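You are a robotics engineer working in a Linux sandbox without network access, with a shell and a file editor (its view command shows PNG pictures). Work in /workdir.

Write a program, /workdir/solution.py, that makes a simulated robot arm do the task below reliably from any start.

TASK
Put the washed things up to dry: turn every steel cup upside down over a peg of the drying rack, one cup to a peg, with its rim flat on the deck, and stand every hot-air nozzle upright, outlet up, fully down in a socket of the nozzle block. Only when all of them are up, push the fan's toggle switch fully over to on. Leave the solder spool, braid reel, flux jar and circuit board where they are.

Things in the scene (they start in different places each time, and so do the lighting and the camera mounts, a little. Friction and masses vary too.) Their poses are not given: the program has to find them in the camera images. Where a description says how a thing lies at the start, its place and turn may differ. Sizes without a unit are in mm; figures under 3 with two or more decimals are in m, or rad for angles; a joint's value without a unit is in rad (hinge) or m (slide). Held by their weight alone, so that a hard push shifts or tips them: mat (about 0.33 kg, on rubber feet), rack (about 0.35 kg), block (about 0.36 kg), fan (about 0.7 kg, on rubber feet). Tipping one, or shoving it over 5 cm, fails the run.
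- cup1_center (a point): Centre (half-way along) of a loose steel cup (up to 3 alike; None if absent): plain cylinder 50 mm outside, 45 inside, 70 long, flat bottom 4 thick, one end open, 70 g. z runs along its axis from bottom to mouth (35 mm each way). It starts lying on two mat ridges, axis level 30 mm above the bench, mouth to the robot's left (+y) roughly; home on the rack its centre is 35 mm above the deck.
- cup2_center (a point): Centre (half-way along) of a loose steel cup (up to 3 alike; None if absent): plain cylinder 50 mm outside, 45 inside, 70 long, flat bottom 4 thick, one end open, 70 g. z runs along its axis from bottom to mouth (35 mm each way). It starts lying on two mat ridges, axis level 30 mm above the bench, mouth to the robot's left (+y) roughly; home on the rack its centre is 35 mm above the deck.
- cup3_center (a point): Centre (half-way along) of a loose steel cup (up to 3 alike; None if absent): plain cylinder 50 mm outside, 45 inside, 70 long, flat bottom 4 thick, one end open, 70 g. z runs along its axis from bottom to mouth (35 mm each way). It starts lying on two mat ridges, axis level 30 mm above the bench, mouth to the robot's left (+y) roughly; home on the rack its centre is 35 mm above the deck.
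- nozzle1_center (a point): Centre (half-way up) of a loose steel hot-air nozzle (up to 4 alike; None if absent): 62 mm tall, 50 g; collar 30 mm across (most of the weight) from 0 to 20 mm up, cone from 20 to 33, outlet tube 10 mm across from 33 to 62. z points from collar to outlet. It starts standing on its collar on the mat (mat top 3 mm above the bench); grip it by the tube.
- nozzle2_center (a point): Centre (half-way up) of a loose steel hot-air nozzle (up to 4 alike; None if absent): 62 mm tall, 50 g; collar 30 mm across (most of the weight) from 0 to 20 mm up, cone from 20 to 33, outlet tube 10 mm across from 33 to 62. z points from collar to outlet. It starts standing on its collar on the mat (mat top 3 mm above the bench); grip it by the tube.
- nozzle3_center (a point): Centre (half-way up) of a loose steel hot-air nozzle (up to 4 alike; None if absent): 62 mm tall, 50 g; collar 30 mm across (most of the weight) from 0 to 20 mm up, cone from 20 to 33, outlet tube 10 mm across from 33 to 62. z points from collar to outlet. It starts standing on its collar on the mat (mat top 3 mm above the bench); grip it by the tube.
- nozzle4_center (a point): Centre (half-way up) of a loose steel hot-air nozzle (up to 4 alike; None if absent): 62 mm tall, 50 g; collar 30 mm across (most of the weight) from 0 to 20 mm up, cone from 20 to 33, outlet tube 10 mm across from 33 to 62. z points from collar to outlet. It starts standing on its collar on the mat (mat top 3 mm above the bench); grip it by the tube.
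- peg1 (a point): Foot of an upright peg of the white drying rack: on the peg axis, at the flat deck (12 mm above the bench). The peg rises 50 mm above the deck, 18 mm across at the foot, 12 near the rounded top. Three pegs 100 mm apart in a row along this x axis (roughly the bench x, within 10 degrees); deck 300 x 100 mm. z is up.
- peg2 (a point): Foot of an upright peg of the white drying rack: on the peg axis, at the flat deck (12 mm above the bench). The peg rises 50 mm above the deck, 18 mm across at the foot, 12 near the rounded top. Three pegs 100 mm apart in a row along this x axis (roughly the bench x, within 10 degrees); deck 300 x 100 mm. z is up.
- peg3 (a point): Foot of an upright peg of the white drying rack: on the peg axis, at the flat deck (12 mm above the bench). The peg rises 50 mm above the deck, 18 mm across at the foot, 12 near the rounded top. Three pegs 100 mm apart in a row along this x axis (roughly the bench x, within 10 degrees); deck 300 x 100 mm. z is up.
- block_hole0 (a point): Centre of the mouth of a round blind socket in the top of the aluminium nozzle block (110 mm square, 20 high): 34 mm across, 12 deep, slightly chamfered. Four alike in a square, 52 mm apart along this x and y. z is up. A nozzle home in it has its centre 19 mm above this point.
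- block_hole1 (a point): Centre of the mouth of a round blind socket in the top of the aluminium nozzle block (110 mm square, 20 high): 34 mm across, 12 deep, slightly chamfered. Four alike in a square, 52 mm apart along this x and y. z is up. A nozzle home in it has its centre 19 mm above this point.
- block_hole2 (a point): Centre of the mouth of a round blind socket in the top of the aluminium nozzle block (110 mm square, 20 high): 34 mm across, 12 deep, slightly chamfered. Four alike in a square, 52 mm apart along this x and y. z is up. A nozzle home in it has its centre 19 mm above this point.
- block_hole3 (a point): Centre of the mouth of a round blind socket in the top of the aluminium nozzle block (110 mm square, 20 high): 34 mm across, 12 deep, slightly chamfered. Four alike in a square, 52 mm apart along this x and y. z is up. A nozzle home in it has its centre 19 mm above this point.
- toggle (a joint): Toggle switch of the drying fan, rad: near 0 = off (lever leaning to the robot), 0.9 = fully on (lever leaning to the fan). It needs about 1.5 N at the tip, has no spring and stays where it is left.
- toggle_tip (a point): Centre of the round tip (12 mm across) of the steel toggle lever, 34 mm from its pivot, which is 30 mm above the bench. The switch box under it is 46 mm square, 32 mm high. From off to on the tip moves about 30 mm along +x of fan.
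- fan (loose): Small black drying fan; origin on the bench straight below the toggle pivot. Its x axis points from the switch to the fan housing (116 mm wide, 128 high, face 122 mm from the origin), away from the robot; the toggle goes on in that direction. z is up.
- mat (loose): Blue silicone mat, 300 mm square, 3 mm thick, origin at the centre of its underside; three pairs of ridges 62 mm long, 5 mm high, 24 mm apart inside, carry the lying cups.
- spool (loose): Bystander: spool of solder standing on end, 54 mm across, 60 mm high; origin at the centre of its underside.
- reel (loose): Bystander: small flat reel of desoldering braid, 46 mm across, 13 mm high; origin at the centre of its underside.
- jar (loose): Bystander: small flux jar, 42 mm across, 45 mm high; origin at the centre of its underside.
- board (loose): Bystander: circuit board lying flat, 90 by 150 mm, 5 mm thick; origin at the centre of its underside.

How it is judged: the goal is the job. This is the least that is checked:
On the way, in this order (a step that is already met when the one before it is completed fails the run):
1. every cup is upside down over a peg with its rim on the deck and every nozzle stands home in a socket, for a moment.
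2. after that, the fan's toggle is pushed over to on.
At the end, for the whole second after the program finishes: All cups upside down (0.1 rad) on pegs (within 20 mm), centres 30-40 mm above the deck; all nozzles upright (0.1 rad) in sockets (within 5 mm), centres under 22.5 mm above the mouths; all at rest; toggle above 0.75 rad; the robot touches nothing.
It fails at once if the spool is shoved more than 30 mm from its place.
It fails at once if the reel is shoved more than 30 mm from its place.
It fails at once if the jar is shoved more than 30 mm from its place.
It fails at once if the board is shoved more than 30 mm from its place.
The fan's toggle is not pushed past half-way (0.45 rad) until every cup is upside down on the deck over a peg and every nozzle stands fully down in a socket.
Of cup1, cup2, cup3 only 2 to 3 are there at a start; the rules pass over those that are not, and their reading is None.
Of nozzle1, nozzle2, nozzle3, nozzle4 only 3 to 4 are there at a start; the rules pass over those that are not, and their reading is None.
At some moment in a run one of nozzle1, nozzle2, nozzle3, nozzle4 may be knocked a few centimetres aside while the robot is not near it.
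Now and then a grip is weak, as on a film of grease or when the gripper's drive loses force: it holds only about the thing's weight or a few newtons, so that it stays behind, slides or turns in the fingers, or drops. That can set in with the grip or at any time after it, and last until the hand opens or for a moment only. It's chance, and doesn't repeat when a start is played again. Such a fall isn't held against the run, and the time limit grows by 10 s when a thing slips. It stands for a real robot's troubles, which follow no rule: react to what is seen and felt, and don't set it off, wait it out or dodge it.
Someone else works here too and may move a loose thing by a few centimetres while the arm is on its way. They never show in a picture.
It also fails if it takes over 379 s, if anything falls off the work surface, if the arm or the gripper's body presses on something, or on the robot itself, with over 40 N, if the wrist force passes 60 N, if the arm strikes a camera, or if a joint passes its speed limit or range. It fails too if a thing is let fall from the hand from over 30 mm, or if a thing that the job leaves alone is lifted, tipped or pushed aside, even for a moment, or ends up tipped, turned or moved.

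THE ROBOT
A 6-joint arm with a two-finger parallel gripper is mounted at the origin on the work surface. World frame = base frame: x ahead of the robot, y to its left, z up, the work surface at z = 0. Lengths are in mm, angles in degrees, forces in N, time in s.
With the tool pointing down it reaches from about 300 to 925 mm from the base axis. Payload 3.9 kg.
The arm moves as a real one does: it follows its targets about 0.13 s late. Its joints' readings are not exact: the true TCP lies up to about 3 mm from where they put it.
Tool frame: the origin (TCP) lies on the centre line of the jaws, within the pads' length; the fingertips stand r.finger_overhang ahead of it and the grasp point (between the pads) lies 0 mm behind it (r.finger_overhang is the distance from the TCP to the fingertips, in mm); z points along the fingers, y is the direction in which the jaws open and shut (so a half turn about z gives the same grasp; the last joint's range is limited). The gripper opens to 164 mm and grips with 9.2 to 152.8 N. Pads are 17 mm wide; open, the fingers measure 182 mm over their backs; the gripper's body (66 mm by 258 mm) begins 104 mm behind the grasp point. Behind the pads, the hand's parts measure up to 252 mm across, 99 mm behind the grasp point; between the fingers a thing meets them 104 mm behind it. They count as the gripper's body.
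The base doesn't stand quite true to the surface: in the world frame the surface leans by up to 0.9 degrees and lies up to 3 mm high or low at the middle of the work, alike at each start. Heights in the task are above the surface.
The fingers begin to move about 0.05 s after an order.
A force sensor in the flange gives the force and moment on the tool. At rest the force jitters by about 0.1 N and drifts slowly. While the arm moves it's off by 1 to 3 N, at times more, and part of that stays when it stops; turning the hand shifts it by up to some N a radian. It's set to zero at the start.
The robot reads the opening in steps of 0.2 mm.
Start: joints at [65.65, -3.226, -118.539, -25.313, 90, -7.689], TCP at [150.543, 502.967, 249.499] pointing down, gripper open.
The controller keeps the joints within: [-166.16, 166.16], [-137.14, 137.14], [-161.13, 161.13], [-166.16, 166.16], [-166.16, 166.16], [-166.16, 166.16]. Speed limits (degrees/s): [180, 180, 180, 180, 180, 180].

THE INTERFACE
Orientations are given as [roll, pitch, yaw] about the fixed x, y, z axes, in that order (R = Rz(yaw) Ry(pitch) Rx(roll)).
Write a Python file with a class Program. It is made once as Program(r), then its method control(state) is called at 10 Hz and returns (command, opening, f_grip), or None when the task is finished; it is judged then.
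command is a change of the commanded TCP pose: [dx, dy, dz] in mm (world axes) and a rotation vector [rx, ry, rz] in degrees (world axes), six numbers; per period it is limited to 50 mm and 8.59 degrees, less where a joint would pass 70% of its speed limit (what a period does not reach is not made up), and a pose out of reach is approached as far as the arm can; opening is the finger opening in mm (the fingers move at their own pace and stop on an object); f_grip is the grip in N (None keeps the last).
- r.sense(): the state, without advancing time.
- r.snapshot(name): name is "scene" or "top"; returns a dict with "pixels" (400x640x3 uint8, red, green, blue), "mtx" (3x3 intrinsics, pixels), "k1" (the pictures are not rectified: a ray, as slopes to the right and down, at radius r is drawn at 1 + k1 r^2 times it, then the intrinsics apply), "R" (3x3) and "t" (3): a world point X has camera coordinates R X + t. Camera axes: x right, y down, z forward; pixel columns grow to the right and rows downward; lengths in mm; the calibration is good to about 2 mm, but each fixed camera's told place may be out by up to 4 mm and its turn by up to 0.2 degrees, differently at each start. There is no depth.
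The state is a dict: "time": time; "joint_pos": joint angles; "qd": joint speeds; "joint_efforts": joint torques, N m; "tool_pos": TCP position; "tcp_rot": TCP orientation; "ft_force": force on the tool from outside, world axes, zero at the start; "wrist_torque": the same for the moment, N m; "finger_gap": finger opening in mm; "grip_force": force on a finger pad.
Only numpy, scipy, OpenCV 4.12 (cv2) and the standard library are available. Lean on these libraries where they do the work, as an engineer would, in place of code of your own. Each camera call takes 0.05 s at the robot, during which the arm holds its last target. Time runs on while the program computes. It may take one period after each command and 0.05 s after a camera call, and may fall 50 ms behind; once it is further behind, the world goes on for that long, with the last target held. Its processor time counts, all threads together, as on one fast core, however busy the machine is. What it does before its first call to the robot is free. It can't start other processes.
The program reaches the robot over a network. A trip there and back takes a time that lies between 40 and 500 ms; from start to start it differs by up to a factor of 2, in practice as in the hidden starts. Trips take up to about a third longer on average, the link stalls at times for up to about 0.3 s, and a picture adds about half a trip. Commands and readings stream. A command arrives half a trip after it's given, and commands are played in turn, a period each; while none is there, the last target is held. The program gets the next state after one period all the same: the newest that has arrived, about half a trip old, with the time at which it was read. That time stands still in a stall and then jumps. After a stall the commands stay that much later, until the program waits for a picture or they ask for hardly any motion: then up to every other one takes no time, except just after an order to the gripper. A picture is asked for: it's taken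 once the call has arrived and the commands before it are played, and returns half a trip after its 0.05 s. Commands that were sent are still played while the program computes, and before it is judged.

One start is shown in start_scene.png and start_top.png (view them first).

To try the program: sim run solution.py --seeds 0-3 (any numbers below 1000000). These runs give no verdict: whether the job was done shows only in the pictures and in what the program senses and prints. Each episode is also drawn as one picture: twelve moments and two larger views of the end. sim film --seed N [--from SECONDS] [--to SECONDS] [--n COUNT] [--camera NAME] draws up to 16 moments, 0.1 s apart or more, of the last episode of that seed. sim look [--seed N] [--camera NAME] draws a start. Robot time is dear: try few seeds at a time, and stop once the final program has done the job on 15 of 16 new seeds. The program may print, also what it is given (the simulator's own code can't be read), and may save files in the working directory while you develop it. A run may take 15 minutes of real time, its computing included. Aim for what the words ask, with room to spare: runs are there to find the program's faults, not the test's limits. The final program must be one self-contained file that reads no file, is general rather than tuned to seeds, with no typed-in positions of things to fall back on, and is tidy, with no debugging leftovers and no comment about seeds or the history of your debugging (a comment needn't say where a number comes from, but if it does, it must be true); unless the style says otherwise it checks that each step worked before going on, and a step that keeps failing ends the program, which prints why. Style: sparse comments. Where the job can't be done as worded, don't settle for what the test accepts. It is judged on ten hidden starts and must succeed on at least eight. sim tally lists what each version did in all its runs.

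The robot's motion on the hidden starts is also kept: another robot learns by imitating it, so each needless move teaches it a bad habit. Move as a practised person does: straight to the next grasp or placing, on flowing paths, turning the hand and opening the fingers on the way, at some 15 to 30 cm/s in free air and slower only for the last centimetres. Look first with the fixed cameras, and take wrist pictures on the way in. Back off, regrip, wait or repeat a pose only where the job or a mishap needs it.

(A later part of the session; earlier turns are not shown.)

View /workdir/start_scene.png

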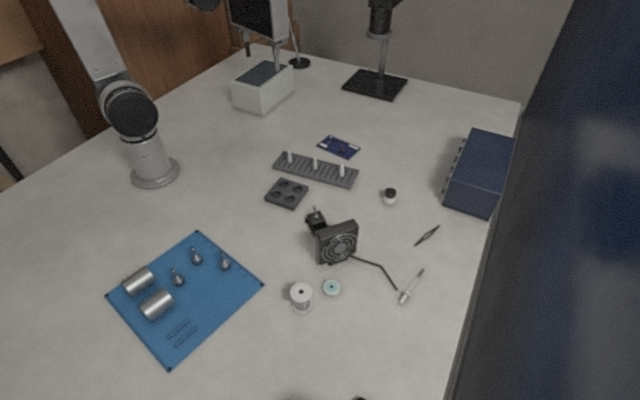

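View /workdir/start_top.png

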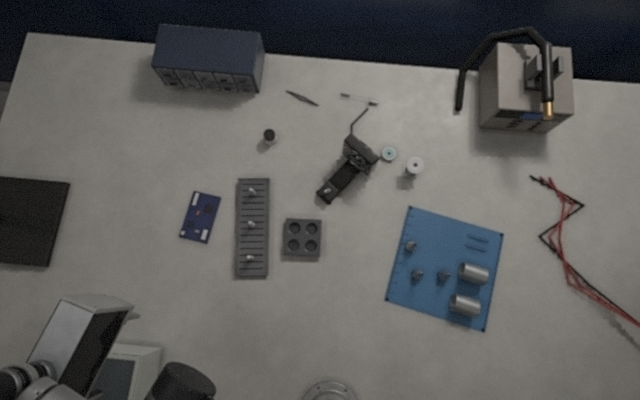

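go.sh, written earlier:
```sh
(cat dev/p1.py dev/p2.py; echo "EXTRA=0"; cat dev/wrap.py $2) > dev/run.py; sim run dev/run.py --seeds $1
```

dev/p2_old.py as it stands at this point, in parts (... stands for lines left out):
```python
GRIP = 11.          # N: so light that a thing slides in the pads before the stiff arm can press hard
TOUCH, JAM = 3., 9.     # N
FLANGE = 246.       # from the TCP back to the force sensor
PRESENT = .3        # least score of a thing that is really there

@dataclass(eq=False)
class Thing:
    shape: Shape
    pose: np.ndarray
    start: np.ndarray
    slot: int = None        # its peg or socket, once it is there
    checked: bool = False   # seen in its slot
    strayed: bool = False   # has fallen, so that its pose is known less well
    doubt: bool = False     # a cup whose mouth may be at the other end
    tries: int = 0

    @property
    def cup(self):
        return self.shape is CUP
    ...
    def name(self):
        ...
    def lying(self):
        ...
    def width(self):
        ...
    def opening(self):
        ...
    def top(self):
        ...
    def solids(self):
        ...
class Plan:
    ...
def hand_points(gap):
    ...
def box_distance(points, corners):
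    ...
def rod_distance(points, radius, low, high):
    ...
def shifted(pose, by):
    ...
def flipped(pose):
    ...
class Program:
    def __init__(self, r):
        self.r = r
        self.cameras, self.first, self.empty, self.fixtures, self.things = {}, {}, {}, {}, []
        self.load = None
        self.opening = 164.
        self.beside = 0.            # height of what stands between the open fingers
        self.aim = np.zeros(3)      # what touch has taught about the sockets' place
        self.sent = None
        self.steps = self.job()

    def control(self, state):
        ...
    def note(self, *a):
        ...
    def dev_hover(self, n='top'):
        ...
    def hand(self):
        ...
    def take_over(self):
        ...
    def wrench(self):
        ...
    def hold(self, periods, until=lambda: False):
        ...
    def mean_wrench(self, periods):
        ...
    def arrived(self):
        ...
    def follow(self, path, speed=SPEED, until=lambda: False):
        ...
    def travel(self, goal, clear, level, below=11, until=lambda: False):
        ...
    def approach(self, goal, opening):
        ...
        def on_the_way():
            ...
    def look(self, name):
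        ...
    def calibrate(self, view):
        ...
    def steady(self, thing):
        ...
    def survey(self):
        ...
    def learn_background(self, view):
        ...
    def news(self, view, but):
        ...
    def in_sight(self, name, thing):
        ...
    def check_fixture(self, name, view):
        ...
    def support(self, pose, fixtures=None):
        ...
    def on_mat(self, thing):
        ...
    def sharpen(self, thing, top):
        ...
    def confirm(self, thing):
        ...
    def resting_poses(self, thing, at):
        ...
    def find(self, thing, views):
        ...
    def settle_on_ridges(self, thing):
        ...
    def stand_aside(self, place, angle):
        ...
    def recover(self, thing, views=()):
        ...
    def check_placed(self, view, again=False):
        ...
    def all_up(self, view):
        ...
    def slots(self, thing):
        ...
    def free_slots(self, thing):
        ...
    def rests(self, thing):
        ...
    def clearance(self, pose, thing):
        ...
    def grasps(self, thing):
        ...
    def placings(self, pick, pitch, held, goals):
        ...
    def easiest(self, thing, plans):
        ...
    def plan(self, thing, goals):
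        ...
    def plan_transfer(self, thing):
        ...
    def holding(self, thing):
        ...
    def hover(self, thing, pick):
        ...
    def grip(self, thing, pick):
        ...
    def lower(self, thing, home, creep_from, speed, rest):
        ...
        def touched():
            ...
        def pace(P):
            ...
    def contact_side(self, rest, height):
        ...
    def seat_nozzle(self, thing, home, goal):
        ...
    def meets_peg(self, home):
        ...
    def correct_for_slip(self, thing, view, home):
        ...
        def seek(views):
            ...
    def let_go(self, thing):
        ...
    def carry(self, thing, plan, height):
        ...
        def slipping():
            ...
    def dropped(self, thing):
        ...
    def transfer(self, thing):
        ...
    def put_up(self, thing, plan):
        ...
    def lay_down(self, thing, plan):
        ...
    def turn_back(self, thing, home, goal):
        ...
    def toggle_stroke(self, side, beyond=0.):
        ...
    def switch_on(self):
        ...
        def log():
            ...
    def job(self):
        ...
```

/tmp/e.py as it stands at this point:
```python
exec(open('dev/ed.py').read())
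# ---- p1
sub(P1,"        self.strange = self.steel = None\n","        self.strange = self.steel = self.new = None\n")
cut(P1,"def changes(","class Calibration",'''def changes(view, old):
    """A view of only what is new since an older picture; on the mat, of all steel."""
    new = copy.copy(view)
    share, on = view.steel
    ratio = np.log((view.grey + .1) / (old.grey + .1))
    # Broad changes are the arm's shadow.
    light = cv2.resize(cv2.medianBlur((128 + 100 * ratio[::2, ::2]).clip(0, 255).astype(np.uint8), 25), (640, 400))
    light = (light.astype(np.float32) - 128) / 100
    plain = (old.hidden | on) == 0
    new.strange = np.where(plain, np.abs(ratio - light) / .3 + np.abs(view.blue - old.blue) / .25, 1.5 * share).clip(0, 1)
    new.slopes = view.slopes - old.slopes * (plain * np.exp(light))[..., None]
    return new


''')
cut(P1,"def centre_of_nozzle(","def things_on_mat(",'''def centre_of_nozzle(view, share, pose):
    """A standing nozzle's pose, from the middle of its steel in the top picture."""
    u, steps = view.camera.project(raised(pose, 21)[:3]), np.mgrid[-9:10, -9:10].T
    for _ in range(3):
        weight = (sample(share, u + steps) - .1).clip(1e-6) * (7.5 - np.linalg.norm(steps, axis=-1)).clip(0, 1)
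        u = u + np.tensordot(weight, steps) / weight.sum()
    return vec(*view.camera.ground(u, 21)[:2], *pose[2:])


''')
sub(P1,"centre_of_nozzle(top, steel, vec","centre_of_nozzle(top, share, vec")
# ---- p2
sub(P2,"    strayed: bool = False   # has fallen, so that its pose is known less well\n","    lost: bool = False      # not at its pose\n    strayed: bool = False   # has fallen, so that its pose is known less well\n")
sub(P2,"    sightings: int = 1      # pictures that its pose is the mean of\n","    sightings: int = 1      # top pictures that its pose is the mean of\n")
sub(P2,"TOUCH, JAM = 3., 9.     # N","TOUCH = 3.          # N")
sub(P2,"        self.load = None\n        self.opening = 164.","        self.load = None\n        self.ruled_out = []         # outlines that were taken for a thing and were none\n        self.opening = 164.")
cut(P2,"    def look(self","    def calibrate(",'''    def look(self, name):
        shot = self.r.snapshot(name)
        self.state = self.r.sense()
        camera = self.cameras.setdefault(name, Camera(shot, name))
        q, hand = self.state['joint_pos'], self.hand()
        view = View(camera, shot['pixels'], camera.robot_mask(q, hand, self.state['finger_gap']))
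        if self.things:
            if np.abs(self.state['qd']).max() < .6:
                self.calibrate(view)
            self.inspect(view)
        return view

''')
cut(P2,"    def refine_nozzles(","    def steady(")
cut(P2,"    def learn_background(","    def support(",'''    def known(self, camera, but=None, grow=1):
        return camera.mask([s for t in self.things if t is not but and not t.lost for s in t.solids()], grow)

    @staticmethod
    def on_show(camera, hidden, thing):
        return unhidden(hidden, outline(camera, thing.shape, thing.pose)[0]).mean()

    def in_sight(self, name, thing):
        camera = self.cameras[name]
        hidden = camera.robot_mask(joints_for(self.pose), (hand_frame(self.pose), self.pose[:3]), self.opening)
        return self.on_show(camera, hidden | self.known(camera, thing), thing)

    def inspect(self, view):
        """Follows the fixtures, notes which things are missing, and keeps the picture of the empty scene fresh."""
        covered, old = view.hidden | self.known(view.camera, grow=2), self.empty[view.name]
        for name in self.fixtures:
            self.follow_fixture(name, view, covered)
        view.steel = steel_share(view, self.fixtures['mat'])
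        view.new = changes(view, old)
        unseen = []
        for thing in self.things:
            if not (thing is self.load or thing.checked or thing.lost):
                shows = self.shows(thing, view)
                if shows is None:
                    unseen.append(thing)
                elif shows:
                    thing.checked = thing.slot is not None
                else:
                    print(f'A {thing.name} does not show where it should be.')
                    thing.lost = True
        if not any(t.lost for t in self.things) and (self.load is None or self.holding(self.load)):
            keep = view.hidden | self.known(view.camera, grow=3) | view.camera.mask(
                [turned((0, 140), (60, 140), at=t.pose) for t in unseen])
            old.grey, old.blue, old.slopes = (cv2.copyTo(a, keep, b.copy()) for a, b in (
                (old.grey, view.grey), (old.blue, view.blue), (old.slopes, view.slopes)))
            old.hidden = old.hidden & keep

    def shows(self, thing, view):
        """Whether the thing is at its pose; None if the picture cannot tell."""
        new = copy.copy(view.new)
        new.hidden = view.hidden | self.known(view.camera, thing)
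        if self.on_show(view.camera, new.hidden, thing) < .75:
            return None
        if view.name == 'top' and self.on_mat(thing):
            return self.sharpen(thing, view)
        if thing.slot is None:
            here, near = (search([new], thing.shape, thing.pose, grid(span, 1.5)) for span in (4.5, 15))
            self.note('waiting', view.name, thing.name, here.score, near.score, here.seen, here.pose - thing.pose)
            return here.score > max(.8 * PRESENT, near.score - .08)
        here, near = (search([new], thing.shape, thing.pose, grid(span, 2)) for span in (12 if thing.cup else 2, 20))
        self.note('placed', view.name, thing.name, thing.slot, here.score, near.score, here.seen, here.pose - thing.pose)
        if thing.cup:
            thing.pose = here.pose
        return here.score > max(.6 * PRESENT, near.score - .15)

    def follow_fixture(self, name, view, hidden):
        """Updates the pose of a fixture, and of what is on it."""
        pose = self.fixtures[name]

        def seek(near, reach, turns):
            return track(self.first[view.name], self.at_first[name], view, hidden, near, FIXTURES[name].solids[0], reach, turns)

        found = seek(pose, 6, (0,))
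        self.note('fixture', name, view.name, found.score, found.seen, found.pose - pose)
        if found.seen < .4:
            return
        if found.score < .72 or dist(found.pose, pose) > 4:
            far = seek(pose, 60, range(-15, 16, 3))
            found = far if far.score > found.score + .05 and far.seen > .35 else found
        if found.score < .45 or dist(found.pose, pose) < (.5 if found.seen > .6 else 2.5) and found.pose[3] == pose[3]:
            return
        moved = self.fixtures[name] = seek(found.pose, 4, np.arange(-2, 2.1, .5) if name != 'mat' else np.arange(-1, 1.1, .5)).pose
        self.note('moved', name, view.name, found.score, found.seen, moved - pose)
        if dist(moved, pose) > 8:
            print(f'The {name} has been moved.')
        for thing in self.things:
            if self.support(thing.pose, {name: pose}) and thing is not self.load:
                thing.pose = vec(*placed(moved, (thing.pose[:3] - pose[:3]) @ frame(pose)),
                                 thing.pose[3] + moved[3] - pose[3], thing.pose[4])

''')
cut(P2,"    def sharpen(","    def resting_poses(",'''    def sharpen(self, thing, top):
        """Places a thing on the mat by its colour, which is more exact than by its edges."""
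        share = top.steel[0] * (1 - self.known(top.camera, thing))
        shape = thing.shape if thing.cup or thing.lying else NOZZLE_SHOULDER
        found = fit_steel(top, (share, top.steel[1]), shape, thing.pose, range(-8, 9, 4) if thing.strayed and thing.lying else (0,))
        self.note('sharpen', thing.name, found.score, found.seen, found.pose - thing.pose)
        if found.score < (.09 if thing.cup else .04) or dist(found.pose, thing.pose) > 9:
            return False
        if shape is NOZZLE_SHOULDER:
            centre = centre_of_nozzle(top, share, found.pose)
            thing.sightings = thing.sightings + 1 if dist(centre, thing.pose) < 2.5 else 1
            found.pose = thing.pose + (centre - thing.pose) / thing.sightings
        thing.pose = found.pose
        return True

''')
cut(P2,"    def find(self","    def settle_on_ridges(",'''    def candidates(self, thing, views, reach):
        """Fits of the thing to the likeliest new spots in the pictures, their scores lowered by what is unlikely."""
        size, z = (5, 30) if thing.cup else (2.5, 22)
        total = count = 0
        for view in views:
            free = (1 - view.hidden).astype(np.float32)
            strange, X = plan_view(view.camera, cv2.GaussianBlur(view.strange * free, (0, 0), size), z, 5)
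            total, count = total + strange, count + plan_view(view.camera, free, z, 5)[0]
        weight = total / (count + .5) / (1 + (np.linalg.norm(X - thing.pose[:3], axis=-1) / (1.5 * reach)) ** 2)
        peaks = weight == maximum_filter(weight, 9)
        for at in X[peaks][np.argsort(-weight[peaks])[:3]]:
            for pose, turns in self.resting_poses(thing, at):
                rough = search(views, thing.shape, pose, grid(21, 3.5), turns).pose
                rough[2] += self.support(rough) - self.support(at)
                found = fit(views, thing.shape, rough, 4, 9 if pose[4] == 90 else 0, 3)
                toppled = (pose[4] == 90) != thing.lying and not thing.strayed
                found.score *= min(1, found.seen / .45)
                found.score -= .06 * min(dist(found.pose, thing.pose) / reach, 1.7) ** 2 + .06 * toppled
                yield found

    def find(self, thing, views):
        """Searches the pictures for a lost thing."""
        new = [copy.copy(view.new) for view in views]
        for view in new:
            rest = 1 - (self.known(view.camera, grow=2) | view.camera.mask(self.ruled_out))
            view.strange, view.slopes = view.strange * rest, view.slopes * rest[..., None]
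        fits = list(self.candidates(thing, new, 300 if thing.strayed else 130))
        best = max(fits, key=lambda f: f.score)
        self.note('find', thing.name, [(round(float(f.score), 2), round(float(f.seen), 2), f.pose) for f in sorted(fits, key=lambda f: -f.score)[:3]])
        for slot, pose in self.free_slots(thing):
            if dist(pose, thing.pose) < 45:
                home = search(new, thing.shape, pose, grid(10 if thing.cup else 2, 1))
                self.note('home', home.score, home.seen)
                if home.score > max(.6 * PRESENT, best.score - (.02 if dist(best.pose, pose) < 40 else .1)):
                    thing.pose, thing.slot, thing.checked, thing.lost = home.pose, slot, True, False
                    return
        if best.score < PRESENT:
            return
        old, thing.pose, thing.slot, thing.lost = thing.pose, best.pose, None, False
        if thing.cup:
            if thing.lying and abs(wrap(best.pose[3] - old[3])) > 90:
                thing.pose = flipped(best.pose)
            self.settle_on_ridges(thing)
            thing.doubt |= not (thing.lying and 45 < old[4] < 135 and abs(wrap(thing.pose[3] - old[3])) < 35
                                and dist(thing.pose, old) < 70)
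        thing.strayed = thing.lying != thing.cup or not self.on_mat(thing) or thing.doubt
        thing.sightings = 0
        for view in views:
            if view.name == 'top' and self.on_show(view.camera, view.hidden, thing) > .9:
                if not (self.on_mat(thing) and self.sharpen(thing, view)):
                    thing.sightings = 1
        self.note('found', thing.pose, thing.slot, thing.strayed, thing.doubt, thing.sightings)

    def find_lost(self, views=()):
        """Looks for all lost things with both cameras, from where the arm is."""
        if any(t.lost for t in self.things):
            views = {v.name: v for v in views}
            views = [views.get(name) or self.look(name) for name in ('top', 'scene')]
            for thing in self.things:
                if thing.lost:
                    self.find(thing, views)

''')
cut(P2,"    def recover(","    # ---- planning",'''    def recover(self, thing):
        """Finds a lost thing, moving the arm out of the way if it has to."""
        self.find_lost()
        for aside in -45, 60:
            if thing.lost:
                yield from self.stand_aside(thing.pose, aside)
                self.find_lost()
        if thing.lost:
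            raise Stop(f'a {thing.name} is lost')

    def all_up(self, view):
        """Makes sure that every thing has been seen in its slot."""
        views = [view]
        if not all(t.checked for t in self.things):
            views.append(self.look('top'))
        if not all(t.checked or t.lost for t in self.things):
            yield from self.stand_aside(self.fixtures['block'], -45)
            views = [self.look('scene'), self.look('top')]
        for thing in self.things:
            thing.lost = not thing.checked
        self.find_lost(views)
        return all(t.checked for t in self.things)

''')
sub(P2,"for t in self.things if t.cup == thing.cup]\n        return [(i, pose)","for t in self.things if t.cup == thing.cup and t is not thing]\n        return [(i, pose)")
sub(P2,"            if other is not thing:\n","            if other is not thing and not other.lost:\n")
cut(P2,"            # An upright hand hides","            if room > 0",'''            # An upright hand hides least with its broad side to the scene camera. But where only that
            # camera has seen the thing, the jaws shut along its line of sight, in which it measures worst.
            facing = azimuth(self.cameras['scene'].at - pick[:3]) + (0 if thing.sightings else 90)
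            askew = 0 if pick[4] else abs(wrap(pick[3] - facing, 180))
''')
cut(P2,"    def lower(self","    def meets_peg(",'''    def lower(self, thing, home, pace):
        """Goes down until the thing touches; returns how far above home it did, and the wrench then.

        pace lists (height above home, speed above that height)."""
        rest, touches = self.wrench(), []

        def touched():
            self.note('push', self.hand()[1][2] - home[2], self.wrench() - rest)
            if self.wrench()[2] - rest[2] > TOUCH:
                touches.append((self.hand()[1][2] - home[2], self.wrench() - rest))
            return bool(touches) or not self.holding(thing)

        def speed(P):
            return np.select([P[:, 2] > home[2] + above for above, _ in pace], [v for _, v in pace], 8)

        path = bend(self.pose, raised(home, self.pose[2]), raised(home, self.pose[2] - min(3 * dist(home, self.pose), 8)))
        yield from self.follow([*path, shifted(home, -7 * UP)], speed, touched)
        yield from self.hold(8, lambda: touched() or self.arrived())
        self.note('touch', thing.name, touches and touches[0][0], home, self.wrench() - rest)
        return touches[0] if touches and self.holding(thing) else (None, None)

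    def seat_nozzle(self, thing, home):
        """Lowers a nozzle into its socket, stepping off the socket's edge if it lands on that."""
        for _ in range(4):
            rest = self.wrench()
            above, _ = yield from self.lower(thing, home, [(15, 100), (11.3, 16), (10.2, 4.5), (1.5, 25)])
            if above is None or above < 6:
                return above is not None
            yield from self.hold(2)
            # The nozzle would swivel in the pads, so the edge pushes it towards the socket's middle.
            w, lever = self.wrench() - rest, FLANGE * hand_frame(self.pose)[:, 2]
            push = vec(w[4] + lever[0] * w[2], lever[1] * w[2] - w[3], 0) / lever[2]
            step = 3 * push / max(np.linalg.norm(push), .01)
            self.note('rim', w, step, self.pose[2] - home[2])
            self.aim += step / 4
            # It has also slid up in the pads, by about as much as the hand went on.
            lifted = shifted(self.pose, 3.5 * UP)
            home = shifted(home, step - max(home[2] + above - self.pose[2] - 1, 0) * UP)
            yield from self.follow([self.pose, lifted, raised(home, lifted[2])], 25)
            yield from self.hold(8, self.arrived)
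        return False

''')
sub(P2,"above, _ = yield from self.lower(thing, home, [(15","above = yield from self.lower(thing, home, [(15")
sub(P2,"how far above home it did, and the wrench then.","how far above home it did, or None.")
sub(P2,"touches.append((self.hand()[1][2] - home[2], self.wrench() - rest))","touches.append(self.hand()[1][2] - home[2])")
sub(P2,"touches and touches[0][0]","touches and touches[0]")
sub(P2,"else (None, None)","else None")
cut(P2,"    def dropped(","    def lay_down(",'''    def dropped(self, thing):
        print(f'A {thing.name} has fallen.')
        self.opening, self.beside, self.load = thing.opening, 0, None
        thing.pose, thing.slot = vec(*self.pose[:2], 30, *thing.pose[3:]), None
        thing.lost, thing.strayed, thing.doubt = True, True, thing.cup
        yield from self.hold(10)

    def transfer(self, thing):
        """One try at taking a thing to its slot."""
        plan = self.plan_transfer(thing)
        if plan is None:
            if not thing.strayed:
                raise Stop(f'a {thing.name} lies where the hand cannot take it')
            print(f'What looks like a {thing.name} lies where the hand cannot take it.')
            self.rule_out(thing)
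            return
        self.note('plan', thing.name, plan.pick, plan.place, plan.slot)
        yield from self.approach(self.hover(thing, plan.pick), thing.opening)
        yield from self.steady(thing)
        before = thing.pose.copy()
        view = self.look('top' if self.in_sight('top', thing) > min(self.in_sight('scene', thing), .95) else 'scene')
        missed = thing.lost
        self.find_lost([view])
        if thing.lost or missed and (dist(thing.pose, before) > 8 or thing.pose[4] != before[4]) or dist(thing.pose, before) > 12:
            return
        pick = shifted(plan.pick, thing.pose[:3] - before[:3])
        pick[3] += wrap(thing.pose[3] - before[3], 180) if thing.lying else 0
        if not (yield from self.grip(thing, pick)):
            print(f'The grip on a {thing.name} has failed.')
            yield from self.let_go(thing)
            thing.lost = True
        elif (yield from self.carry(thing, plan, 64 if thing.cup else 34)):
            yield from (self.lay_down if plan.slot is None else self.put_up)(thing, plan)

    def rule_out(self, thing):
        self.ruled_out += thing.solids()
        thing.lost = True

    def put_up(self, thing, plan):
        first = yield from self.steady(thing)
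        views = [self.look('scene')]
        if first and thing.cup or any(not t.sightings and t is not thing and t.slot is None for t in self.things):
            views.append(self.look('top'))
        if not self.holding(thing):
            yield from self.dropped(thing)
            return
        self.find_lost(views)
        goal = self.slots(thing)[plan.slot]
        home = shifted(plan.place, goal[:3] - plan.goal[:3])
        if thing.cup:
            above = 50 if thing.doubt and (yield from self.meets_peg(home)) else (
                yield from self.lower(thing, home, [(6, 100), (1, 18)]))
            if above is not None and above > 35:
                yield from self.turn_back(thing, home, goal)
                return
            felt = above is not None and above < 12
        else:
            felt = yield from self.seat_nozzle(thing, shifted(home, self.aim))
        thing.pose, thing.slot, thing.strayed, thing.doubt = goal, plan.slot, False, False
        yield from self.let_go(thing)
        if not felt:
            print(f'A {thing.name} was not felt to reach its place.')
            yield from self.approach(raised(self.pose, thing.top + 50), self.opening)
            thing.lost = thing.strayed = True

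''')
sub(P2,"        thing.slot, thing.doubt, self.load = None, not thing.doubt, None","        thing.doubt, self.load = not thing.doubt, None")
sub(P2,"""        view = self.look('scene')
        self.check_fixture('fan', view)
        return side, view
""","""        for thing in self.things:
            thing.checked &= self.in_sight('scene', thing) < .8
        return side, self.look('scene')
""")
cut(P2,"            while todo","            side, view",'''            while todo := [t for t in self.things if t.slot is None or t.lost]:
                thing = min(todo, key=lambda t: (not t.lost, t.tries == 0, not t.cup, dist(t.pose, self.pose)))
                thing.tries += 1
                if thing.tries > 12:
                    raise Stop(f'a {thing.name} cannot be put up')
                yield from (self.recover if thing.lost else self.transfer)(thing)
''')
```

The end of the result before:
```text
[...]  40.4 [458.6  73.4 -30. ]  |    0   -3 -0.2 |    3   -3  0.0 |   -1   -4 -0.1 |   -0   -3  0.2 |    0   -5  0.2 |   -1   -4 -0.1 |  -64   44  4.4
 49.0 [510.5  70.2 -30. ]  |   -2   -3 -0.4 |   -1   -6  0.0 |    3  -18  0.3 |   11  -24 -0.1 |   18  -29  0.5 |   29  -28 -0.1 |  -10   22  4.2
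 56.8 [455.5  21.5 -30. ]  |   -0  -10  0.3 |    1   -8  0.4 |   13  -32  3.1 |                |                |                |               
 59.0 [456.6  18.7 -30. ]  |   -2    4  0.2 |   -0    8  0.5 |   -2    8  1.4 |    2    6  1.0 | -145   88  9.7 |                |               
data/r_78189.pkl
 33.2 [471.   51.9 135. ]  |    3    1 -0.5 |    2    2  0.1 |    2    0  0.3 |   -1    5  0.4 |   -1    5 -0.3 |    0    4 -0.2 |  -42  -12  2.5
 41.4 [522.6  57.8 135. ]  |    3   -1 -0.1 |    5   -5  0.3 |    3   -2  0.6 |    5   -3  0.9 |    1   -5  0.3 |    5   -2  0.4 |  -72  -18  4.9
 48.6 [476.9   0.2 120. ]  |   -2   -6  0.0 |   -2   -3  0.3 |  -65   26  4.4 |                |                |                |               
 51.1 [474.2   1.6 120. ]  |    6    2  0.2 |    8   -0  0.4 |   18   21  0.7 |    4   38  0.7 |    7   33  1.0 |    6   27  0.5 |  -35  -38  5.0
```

```bash
cd /workdir; mkdir -p data/b2; mv data/r_*.pkl data/b2/; cat > /tmp/e.py <<'E'
exec(open('dev/ed.py').read())
sub(P2,"        self.aim = np.zeros(3)      # what touch has taught about the sockets' place\n","")
sub(P2,"            self.aim += step / 4\n","")
sub(P2,"shifted(home, self.aim)","home")
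sub(P2,"[(15, 100), (11.3, 16), (10.2, 4.5), (1.5, 25)]","[(15, 100), (10.7, 18), (9.2, 4), (1.5, 20)]")
sub(P2,"""            step = 3 * push""","""            if w[2] < TOUCH:
                continue
            step = 3 * push""")
sub(P2,"""        for _ in range(4):
            rest = self.wrench()
""","""        rest = self.wrench()
        for _ in range(5):
""")
sub(P2,"    checked: bool = False   # seen in its slot\n","    felt: bool = False      # felt to reach the bottom of its slot\n    checked: bool = False   # seen in its slot\n")
cut(P2,"        thing.pose, thing.slot, thing.strayed, thing.doubt = goal, plan.slot","    def lay_down(",'''        if not felt:
            print(f'A {thing.name} was not felt to reach its place.')
        thing.pose, thing.slot, thing.felt, thing.strayed, thing.doubt = goal, plan.slot, felt, not felt, False
        yield from self.let_go(thing)

''')
sub(P2,"near.score - .15)\n\n    def follow_f","near.score - (.15 if thing.felt else .08))\n\n    def follow_f")
cut(P2,"    def all_up(","    # ---- planning",'''    def all_up(self, view):
        """Makes sure that every thing is in its slot: what was not felt to get there has to be seen there."""
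        def unsure():
            return [t for t in self.things if not (t.felt or t.checked or t.lost)]

        views = [view]
        if unsure():
            yield from self.stand_aside(unsure()[0].pose, 40)
            views = [self.look('scene'), self.look('top')]
        for thing in unsure():
            thing.lost = True
        self.find_lost(views)
        return all(t.slot is not None and not t.lost for t in self.things)

''')
sub(P2,"            thing.checked &= self.in_sight('scene', thing) < .8","            thing.checked &= self.in_sight('scene', thing) < .9")
sub(P2,"        old, thing.pose, thing.slot, thing.lost = thing.pose, best.pose, None, False\n","        old, thing.pose, thing.slot = thing.pose, best.pose, None\n        thing.lost = thing.felt = thing.checked = False\n")
E
python3 /tmp/e.py
cat > dev/drop.py <<'E'
_Q=Program
class Program(_Q):
    def __init__(s,r):
        super().__init__(r); s.n={True:0,False:0}; s.arm=None; s.left=0
    def carry(s,thing,plan,h):
        s.n[thing.cup]+=1
        key=int(1000*abs(s.pics[0]['shot']['t'][0]))
        rng=np.random.default_rng(key+thing.cup+SALT)
        if s.n[thing.cup]==WHICH[thing.cup]: s.arm=(s.pose.copy(),rng.uniform(.08,.9)*dist(s.pose,plan.place),thing.width)
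        return (yield from super().carry(thing,plan,h))
    def control(s,st):
        c=super().control(st)
        if c is None: return c
        if s.arm and dist(s.pose,s.arm[0])>s.arm[1]: s.left,s.w,s.arm=2,s.arm[2]+6,None; print('TEST DROP',st['time'],s.pose)
        if s.left: s.left-=1; return c[0],s.w,c[2]
        return c
SALT=0; WHICH={True:0,False:1}
E
bash dev/go.sh 14-17 dev/drop.py > /tmp/o.txt; grep -v "fixture\|calib\|sharpen\|waiting\|moved .* [01]\|placed" /tmp/o.txt | cut -c1-220
```

```text
seed 14: ran (87.9 s, 5.72 s of it while the program computed)
  peaks (forces smoothed over 0.04 s; joint_speed as a share of its limit): {'wrist_N': 23.82, 'joint_speed': 0.47}; upsets: ['nozzle3 knocked at 45.9 s']
  printed:
    15.0 touch cup -0.94 [478.16 249.47  47.76 -77.01 -45.  ] [   -2.05    -0.49     5.96 -1108.21   227.78  -290.76]
    26.4 touch cup -0.2 [578.07 245.97  47.76 -77.51 -45.  ] [   -2.1     -0.3      7.72 -1486.43    93.86  -366.24]
    37.7 touch cup 0.45 [678.01 242.48  47.76 -77.51 -45.  ] [  -1.05   -0.24    5.29 -925.1     2.3  -239.52]
    TEST DROP 44.075 [467.36  47.62 138.88 -45.     0.  ]
    A nozzle has fallen.
    A nozzle does not show where it should be.
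    47.7 find nozzle [(0.54, 0.73, array([351.8,  63.6,  15. , 220. ,  90. ])), (0.42, 0.64, array([366. ,  74.6,  31. ,   0. ,   0. ])), (0.24, 0.48, array([433.6, 225.8,  43. ,   0. ,   0. ]))]
    47.7 home 0.04 0.59
    47.7 found [351.8  63.6  15.  220.   90. ] None True False 0
    47.7 find nozzle [(0.52, 1.0, array([ 442.7, -220.8,   34. ,    0. ,    0. ])), (0.33, 1.0, array([ 429.9, -210.8,   18. ,  144.5,   90. ])), (0.15, 1.0, array([ 384.5, -146.8,   31. ,    0. ,    0. ]))]
    47.7 found [ 442.94 -219.99   34.      0.      0.  ] None False False 1
    What looks like a nozzle lies where the hand cannot take it.
    49.2 find nozzle [(0.24, 0.56, array([429.1, 233. ,  43. ,   0. ,   0. ])), (0.22, 0.59, array([428.3, 233.7,  31. ,   0. ,   0. ])), (0.21, 0.64, array([415.3 , 229.4 ,  15.  , 197.75,  90.  ]))]
    52.4 find nozzle [(0.33, 1.0, array([341.7,  66.8,  15. ,  78.5,  90. ])), (0.28, 0.44, array([ 248.8 , -224.2 ,   18.  ,   82.25,   90.  ])), (0.21, 1.0, array([ 384. , -146.4,   31. ,    0. ,    0. ]))]
    52.4 found [341.7  66.8  15.   78.5  90. ] None True False 1
    A nozzle does not show where it should be.
    56.1 find nozzle [(0.24, 0.38, array([260.4, 178. ,  31. ,   0. ,   0. ])), (0.2, 0.3, array([250.9 , 180.1 ,  15.  , 123.75,  90.  ])), (0.2, 0.36, array([315., 155.,  31.,   0.,   0.]))]
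    57.4 find nozzle [(0.28, 0.42, array([257.5, 176.7,  31. ,   0. ,   0. ])), (0.22, 0.28, array([260.8, 170. ,  15. , 283. ,  90. ])), (0.21, 0.34, array([311.8, 155.9,  31. ,   0. ,   0. ]))]
    60.7 find nozzle [(0.33, 1.0, array([340.5 ,  66.2 ,  15.  ,  77.75,  90.  ])), (0.25, 0.34, array([ 252.5 , -227.2 ,   18.  ,  285.25,   90.  ])), (0.2, 1.0, array([348.3,  83.3,  31. ,   0. ,   0. ]))]
    60.7 found [340.5   66.2   15.    77.75  90.  ] None True False 1
    A nozzle does not show where it should be.
    64.4 find nozzle [(0.24, 0.38, array([254.9, 183.6,  31. ,   0. ,   0. ])), (0.21, 0.28, array([259.6 , 169.8 ,  15.  , 280.75,  90.  ])), (0.2, 0.46, array([344.2 , 163.4 ,  15.  ,  14.75,  90.  ]))]
    65.8 find nozzle [(0.25, 0.38, array([257.2, 181.1,  31. ,   0. ,   0. ])), (0.2, 0.28, array([317.6, 160.8,  15. , 286. ,  90. ])), (0.19, 0.25, array([258. , 175.7,  15. , 289. ,  90. ]))]
    69.1 find nozzle [(0.33, 1.0, array([342. ,  67.5,  15. ,  78.5,  90. ])), (0.25, 0.34, array([ 251.8, -226.8,   18. ,  286. ,   90. ])), (0.2, 1.0, array([348.3,  84.7,  31. ,   0. ,   0. ]))]
    69.1 found [342.   67.5  15.   78.5  90. ] None True False 1
    A nozzle does not show where it should be.
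    72.8 find nozzle [(0.26, 0.4, array([261.5, 175.3,  31. ,   0. ,   0. ])), (0.22, 0.29, array([309.5, 174. ,  15. , 112.5,  90. ])), (0.22, 0.34, array([310.5, 156.4,  31. ,   0. ,   0. ]))]
    74.0 find nozzle [(0.27, 0.4, array([261.7, 175.1,  31. ,   0. ,   0. ])), (0.24, 0.37, array([313.6, 156.5,  31. ,   0. ,   0. ])), (0.22, 0.27, array([257.6 , 175.6 ,  15.  , 289.75,  90.  ]))]
    77.3 find nozzle [(0.34, 1.0, array([339.8,  65.8,  15. ,  77. ,  90. ])), (0.21, 1.0, array([ 383.5, -146.8,   31. ,    0. ,    0. ])), (0.2, 1.0, array([348.3,  83.5,  31. ,   0. ,   0. ]))]
    77.3 found [339.8  65.8  15.   77.   90. ] None True False 1
    A nozzle does not show where it should be.
    81.1 find nozzle [(0.26, 0.38, array([254.8, 183.5,  31. ,   0. ,   0. ])), (0.21, 0.3, array([250.1 , 180.3 ,  15.  , 123.75,  90.  ])), (0.2, 1.0, array([ 383.4, -147. ,   31. ,    0. ,    0. ]))]
    82.3 find nozzle [(0.26, 0.39, array([256.5, 181. ,  31. ,   0. ,   0. ])), (0.22, 0.28, array([259.8, 169.7,  15. , 284.5,  90. ])), (0.18, 0.27, array([320.2 , 157.4 ,  15.  , 283.75,  90.  ]))]
    85.7 find nozzle [(0.33, 1.0, array([340. ,  65.8,  15. ,  77. ,  90. ])), (0.21, 1.0, array([ 383.3, -146.6,   31. ,    0. ,    0. ])), (0.2, 1.0, array([ 360.  , -162.5 ,   15.  ,  206.75,   90.  ]))]
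    85.7 found [340.   65.8  15.   77.   90. ] None True False 1
    Stopped: a nozzle cannot be put up
    /workdir/data/r_55379.pkl slow [(0.0, 0.6), (11.9, 0.21), (46.7, 0.9), (51.4, 0.34), (55.0, 0.66), (59.7, 0.33), (63.3, 0.7), (68.0, 0.36), (71.7, 0.68), (76.3, 0.35), (79.8, 0.68), (84.5, 0.32)]
seed 15: ran (59.77 s, 6.04 s of it while the program computed)
  peaks (forces smoothed over 0.04 s; joint_speed as a share of its limit): {'wrist_N': 24.3, 'joint_speed': 0.51}; upsets: ['nozzle4 knocked at 32.9 s']
  printed:
    13.6 touch cup 1.64 [614.03 251.97  47.76  81.58  45.  ] [  -1.18    1.05    3.83 -669.45  238.4  -169.55]
    24.0 touch cup 1.09 [514.34 259.81  47.76  81.58  45.  ] [   -2.4     -0.18     8.54 -1635.57   595.36  -383.25]
    TEST DROP 30.0 [443.51  49.25 130.07 135.     0.  ]
    A nozzle has fallen.
    A nozzle does not show where it should be.
    33.3 find nozzle [(0.55, 0.48, array([416.7 ,  16.5 ,  35.  , 188.25,  90.  ])), (0.44, 0.6, array([432.2,  28.2,  51. ,   0. ,   0. ])), (0.21, 0.48, array([353., 138.,  15., 306.,  90.]))]
    33.3 home 0.06 0.6
    33.3 found [416.7   16.5   35.   188.25  90.  ] None True False 0
    33.3 find nozzle [(0.33, 1.0, array([ 622. , -246.1,   34. ,    0. ,    0. ])), (0.19, 1.0, array([ 612.6 , -235.6 ,   18.  ,  130.25,   90.  ])), (0.18, 1.0, array([ 395.3, -117.5,   15. ,   67.5,   90. ]))]
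    33.3 found [ 622.  -246.1   34.     0.     0. ] None False False 1
    What looks like a nozzle lies where the hand cannot take it.
    A nozzle does not show where it should be.
    34.9 find nozzle [(0.35, 1.0, array([ 394.9, -119.1,   15. ,   67.5,   90. ])), (0.29, 1.0, array([495.5, -21.6,  15. ,  49. ,  90. ])), (0.27, 1.0, array([482.8, -34.1,  31. ,   0. ,   0. ]))]
    34.9 home 0.04 0.6
    34.9 found [ 394.9 -119.1   15.    67.5   90. ] None True False 1
    34.9 find nozzle [(0.51, 1.0, array([ 629.1, -249.8,   34. ,    0. ,    0. ])), (0.28, 1.0, array([ 612.9, -235.2,   18. ,  138.5,   90. ])), (0.13, 1.0, array([ 634.2, -424.2,   31. ,    0. ,    0. ]))]
    34.9 found [ 629.1 -249.8   34.     0.     0. ] None False False 1
    A nozzle does not show where it should be.
    38.2 find nozzle [(0.51, 1.0, array([ 629.1, -250.2,   34. ,    0. ,    0. ])), (0.31, 1.0, array([ 619.3, -239.5,   18. ,  137. ,   90. ])), (0.27, 0.78, array([436.9, -69.3,  31. ,   0. ,   0. ]))]
    38.2 found [ 629.1 -250.2   34.     0.     0. ] None False False 1
    The grip on a nozzle has failed.
    A nozzle does not show where it should be.
    42.2 find nozzle [(0.4, 0.3, array([437.6, -49.5,  15. ,  84.5,  90. ])), (0.34, 0.3, array([435.4 , -90.8 ,  18.  , 222.25,  90.  ])), (0.34, 0.3, array([385.4, -67.5,  15. , 101.5,  90. ]))]
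    42.2 found [437.6 -49.5  15.   84.5  90. ] None True False 0
    42.2 find nozzle [(0.5, 1.0, array([ 628.7, -249.8,   34. ,    0. ,    0. ])), (0.3, 1.0, array([ 618.8 , -239.5 ,   18.  ,  139.25,   90.  ])), (0.17, 0.44, array([ 425.8, -108.5,   34. ,    0. ,    0. ]))]
    42.2 found [ 628.7 -249.8   34.     0.     0. ] None False False 1
    A nozzle does not show where it should be.
    A nozzle does not show where it should be.
    45.5 find nozzle [(0.4, 0.39, array([497.7, 183.2,  31. ,   0. ,   0. ])), (0.36, 0.94, array([494.7 , -16.7 ,  15.  ,  62.25,  90.  ])), (0.33, 0.93, array([482.8, -34.5,  31. ,   0. ,   0. ]))]
    45.5 found [497.7 183.2  31.    0.    0. ] None True False 0
    45.5 find nozzle [(0.52, 1.0, array([ 629.5, -250.5,   34. ,    0. ,    0. ])), (0.29, 1.0, array([ 620.3, -239.8,   18. ,  134. ,   90. ])), (0.15, 1.0, array([ 682.1, -258.4,   15. ,   97. ,   90. ]))]
    45.5 found [ 629.5 -250.5   34.     0.     0. ] None False False 1
    A nozzle does not show where it should be.
    A nozzle does not show where it should be.
    48.7 find nozzle [(0.25, 0.3, array([473.5 , 214.9 ,  15.  , 320.75,  90.  ])), (0.23, 0.29, array([478.2, 206.8,  31. ,   0. ,   0. ])), (0.22, 0.3, array([440.7, 222. ,  27. , 318.5,  90. ]))]
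    48.7 find nozzle [(0.51, 1.0, array([ 628.9, -250.2,   34. ,    0. ,    0. ])), (0.28, 1.0, array([ 612.9, -235.5,   18. ,  137. ,   90. ])), (0.13, 1.0, array([ 626.1, -422.7,   31. ,    0. ,    0. ]))]
    48.7 found [ 628.9 -250.2   34.     0.     0. ] None False False 1
    A nozzle does not show where it should be.
    50.1 find nozzle [(0.31, 0.36, array([460.2 , 215.9 ,  15.  , 142.25,  90.  ])), (0.24, 0.29, array([474.5, 207.7,  31. ,   0. ,   0. ])), (0.22, 0.3, array([410.9, 241. ,  43. ,   0. ,   0. ]))]
    50.1 found [460.2  215.9   15.   142.25  90.  ] None True False 0
    50.1 find nozzle [(0.51, 1.0, array([ 628.9, -250.2,   34. ,    0. ,    0. ])), (0.28, 1.0, array([ 612.8 , -235.2 ,   18.  ,  137.75,   90.  ])), (0.14, 1.0, array([ 636. , -424.8,   31. ,    0. ,    0. ]))]
    50.1 found [ 628.9 -250.2   34.     0.     0. ] None False False 1
    What looks like a nozzle lies where the hand cannot take it.
    A nozzle does not show where it should be.
    51.5 find nozzle [(0.24, 0.32, array([409.9, 242.3,  43. ,   0. ,   0. ])), (0.21, 0.3, array([423.2 , 269.2 ,  27.  , 110.25,  90.  ])), (0.2, 0.32, array([420.3, 249.2,  27. ,  84.5,  90. ]))]
    51.5 find nozzle [(0.51, 1.0, array([ 628.9, -250.2,   34. ,    0. ,    0. ])), (0.27, 1.0, array([ 612.8, -235.2,   18. ,  137. ,   90. ])), (0.14, 1.0, array([ 636.8, -424.8,   31. ,    0. ,    0. ]))]
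    51.5 found [ 628.9 -250.2   34.     0.     0. ] None False False 1
    A nozzle does not show where it should be.
    54.8 find nozzle [(0.33, 0.68, array([463. , -85.5,  15. , 334. ,  90. ])), (0.27, 0.54, array([477.4 , -86.5 ,  15.  , 183.75,  90.  ])), (0.26, 0.91, array([438.2, -70. ,  31. ,   0. ,   0. ]))]
    54.8 found [463.  -85.5  15.  334.   90. ] None True False 0
    54.8 find nozzle [(0.51, 1.0, array([ 628. , -249.3,   34. ,    0. ,    0. ])), (0.3, 1.0, array([ 619.5, -239. ,   18. ,  137. ,   90. ])), (0.14, 1.0, array([ 638.2, -425.3,   31. ,    0. ,    0. ]))]
    54.8 found [ 628.  -249.3   34.     0.     0. ] None False False 1
    A nozzle does not show where it should be.
    57.7 find nozzle [(0.47, 0.49, array([ 564.1, -105. ,   18. ,  347.5,   90. ])), (0.47, 0.49, array([ 564.1, -105. ,   18. ,  347.5,   90. ])), (0.36, 0.75, array([308.9 , -19.2 ,  15.  , 139.25,  90.  ]))]
    57.7 found [ 564.1 -105.    18.   347.5   90. ] None True False 0
    Stopped: a nozzle cannot be put up
    /workdir/data/r_69531.pkl slow [(0.0, 0.59), (10.9, 0.16), (32.3, 1.12), (37.2, 0.42), (41.3, 0.59), (44.5, 0.68), (47.8, 1.8), (53.8, 0.65), (56.8, 0.33)]
seed 16: ran (84.3 s, 2.87 s of it while the program computed)
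  peaks (forces smoothed over 0.04 s; joint_speed as a share of its limit): {'wrist_N': 21.8, 'joint_speed': 0.52}; upsets: ['rack was moved 20 mm at 3.4 s']
  printed:
    The rack has been moved.
    14.4 touch cup 0.78 [485.32 142.08  47.76 -87.95 -45.  ] [  -0.69    0.63    3.64 -752.52   61.38 -155.57]
    24.8 touch cup -0.1 [584.68 152.89  47.76 -87.95 -45.  ] [   -2.13     0.55    10.84 -1756.86   468.94  -375.98]
    TEST DROP 30.1 [ 438.55 -102.38  139.87  -45.      0.  ]
    A nozzle has fallen.
    33.1 find nozzle [(0.53, 0.49, array([396.1, -65.1,  15. ,  63. ,  90. ])), (0.45, 0.6, array([ 405. , -101.6,   31. ,    0. ,    0. ])), (0.43, 0.49, array([441.5 , -58.8 ,  35.  ,  82.25,  90.  ]))]
    33.1 home 0.21 0.6
    33.1 found [396.1 -65.1  15.   63.   90. ] None True False 0
    What looks like a nozzle lies where the hand cannot take it.
    34.3 find nozzle [(0.49, 0.61, array([ 422.2, -118.4,   15. ,  106. ,   90. ])), (0.49, 0.65, array([ 444.7, -104.3,   31. ,    0. ,    0. ])), (0.48, 0.49, array([437.3 , -61.5 ,  35.  ,  94.75,  90.  ]))]
    34.3 found [ 422.2 -118.4   15.   106.    90. ] None True False 0
    What looks like a nozzle lies where the hand cannot take it.
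    35.4 find nozzle [(0.49, 0.49, array([440.8 , -59.8 ,  35.  ,  91.25,  90.  ])), (0.46, 0.5, array([488.4, -60.6,  35. , 224.5,  90. ])), (0.43, 0.6, array([494.1, -44. ,  51. ,   0. ,   0. ]))]
    35.4 found [440.8  -59.8   35.    91.25  90.  ] None True False 0
    A nozzle does not show where it should be.
    38.2 find nozzle [(0.6, 1.0, array([ 444.5, -103.6,   31. ,    0. ,    0. ])), (0.52, 1.0, array([432.2 , -91.1 ,  15.  , 134.75,  90.  ])), (0.31, 0.47, array([430.8,  35.2,  15. ,  94. ,  90. ]))]
    38.2 home 0.22 1.0
    38.2 found [ 444.5 -103.6   31.     0.     0. ] None True False 1
    46.9 touch nozzle -0.11 [438.3    5.87  66.   -45.     0.  ] [ -0.83   0.08   5.24 -76.3  274.15 -17.94]
    54.0 touch nozzle 11.16 [490.28   7.23  66.   -30.     0.  ] [ -0.39   0.22   3.4   52.2  100.52 -24.74]
    54.1 rim [ -0.58   0.72   7.48 128.2   93.14  -4.8 ] [-1.76  2.43 -0.  ] 8.93
    55.7 touch nozzle 11.66 [488.52   9.66  64.76 -30.     0.  ] [ -2.85   1.25  11.01 126.27 682.61 -12.64]
    55.8 rim [ -3.28   1.08  13.64 138.25 785.51 -54.07] [-2.95  0.52 -0.  ] 8.89
    58.4 touch nozzle 2.02 [485.57  10.18  62.99 -30.     0.  ] [   0.92   -0.87    8.36 -242.13 -305.27   13.01]
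    65.5 touch nozzle 11.11 [439.66 -46.11  66.   -30.     0.  ] [  0.36   0.21   5.52  31.61 -68.65  -1.52]
    65.7 rim [   0.64    0.35   10.17   57.26 -164.96  -10.54] [ 2.83  0.98 -0.  ] 8.93
    68.4 touch nozzle 0.43 [442.5  -45.13  64.82 -30.     0.  ] [   0.9     0.      3.43 -125.07 -239.35    4.04]
    76.8 touch nozzle -0.78 [491.65 -44.75  66.   -30.     0.  ] [ -0.51   1.16   4.95 179.97  81.52 -11.04]
    81.6 toggle True [ 217.  213.  720.  861.  489.  315.  232.  190.  117.   41.  -61.  -91. -178. -178.  784.]
    /workdir/data/r_29788.pkl slow [(0.0, 0.64), (6.1, 0.2), (11.5, 0.17), (32.1, 1.08), (37.2, 0.37)]
seed 17: ran (60.78 s, 4.4 s of it while the program computed)
  peaks (forces smoothed over 0.04 s; joint_speed as a share of its limit): {'wrist_N': 22.04, 'joint_speed': 0.51}; upsets: ['nozzle3 knocked at 38.7 s']
  printed:
    13.5 touch cup 2.63 [483.25 212.05  47.76 100.3   45.  ] [   -2.3      0.02    10.66 -1894.87   281.55  -367.96]
    A cup has stayed behind.
    27.3 touch cup 2.82 [582.62 215.86  47.76 100.3   45.  ] [   -2.79    -0.03    12.56 -2249.07   297.99  -443.83]
    TEST DROP 32.7167 [517.64  62.82 136.16 120.     0.  ]
    A nozzle has fallen.
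    36.5 find nozzle [(0.48, 0.6, array([479.3 ,  40.8 ,  35.  , 100.75,  90.  ])), (0.48, 0.59, array([538.7,  65.9,  51. ,   0. ,   0. ])), (0.47, 0.48, array([517.9 ,  62.1 ,  35.  , 179.25,  90.  ]))]
    36.5 home 0.14 0.6
    36.5 found [479.3   40.8   35.   100.75  90.  ] None True False 0
    A nozzle does not show where it should be.
    A nozzle does not show where it should be.
    A nozzle does not show where it should be.
    39.2 find nozzle [(0.39, 1.0, array([ 461.1, -173.8,   34. ,    0. ,    0. ])), (0.32, 1.0, array([533.5,  47.3,  51. ,   0. ,   0. ])), (0.29, 1.0, array([552. ,  44.1,  35. , 344.5,  90. ]))]
    39.2 found [ 460.21 -173.88   34.      0.      0.  ] None False False 1
    39.2 find nozzle [(0.32, 1.0, array([533.5,  47.3,  51. ,   0. ,   0. ])), (0.29, 1.0, array([552. ,  44.1,  35. , 344.5,  90. ])), (0.29, 1.0, array([551.8,  44. ,  35. , 344.5,  90. ]))]
    39.2 found [533.5  47.3  51.    0.    0. ] None True False 1
    39.2 find nozzle [(0.41, 0.89, array([568.4, 153.8,  31. ,   0. ,   0. ])), (0.39, 0.55, array([556.8, 176.7,  27. , 323. ,  90. ])), (0.29, 0.74, array([403.5, 125.5,  15. ,  -9. ,  90. ]))]
    39.2 home 0.15 1.0
    39.2 found [568.4 153.8  31.    0.    0. ] None True False 0
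    A nozzle does not show where it should be.
    42.9 find nozzle [(0.46, 1.0, array([ 489.4, -176.8,   34. ,    0. ,    0. ])), (0.41, 1.0, array([ 442.6, -172.5,   34. ,    0. ,    0. ])), (0.32, 1.0, array([ 465. , -176.2,   18. ,   -3. ,   90. ]))]
    42.9 found [ 486.15 -175.78   34.      0.      0.  ] None False False 1
    The grip on a nozzle has failed.
    46.4 find nozzle [(0.53, 0.46, array([653.8, 152.5,  15. , 103. ,  90. ])), (0.49, 0.58, array([661.1, 137.3,  31. ,   0. ,   0. ])), (0.49, 0.48, array([640.  ,  38.4 ,  15.  , 306.75,  90.  ]))]
    46.4 found [653.8 152.5  15.  103.   90. ] None True False 0
    What looks like a nozzle lies where the hand cannot take it.
    47.8 find nozzle [(0.5, 0.48, array([640.  ,  38.6 ,  15.  , 306.75,  90.  ])), (0.4, 0.46, array([672.5, 170.5,  15. , 129. ,  90. ])), (0.39, 0.59, array([639.9,  34.4,  31. ,   0. ,   0. ]))]
    47.8 found [640.    38.6   15.   306.75  90.  ] None True False 0
    A nozzle does not show where it should be.
    A nozzle does not show where it should be.
    51.5 find nozzle [(0.54, 0.42, array([607.5, 157. ,  31. ,   0. ,   0. ])), (0.52, 0.88, array([552.  ,  44.2 ,  35.  , 343.75,  90.  ])), (0.48, 0.89, array([535. ,  47.9,  51. ,   0. ,   0. ]))]
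    51.5 home 0.53 0.85
    51.5 find nozzle [(0.54, 0.42, array([607.5, 157. ,  31. ,   0. ,   0. ])), (0.45, 0.52, array([620.1 , 158.7 ,  15.  ,  -3.75,  90.  ])), (0.39, 0.47, array([577.8,  28.7,  31. ,   0. ,   0. ]))]
    51.5 found [607.5 157.   31.    0.    0. ] None True False 1
    The grip on a nozzle has failed.
    57.1 find nozzle [(0.55, 0.48, array([559.6, 132.8,  15. , 191. ,  90. ])), (0.47, 0.34, array([541.6, 192.3,  43. ,   0. ,   0. ])), (0.46, 0.49, array([602. ,  87.8,  15. , 226. ,  90. ]))]
    57.1 found [559.6 132.8  15.  191.   90. ] None True False 0
    What looks like a nozzle lies where the hand cannot take it.
    58.5 find nozzle [(0.48, 0.49, array([600.5,  88.8,  15. , 229. ,  90. ])), (0.47, 0.34, array([541.6, 192.3,  43. ,   0. ,   0. ])), (0.47, 0.49, array([613.4, 108.4,  15. , 191. ,  90. ]))]
    58.5 home 0.36 0.59
    58.5 found [600.5  88.8  15.  229.   90. ] None True False 0
    Stopped: a nozzle cannot be put up
    /workdir/data/r_77164.pkl slow [(0.0, 0.64), (10.6, 0.32), (33.6, 0.14), (35.3, 0.33), (38.1, 0.83), (41.9, 0.33), (45.3, 0.7), (50.3, 0.57), (56.0, 0.69)]
seed 14 drawn, picture: /workdir/pics/film_51_14.png
seed 15 drawn, picture: /workdir/pics/film_51_15.png
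seed 16 drawn, picture: /workdir/pics/film_51_16.png
seed 17 drawn, picture: /workdir/pics/film_51_17.png
4 run
```

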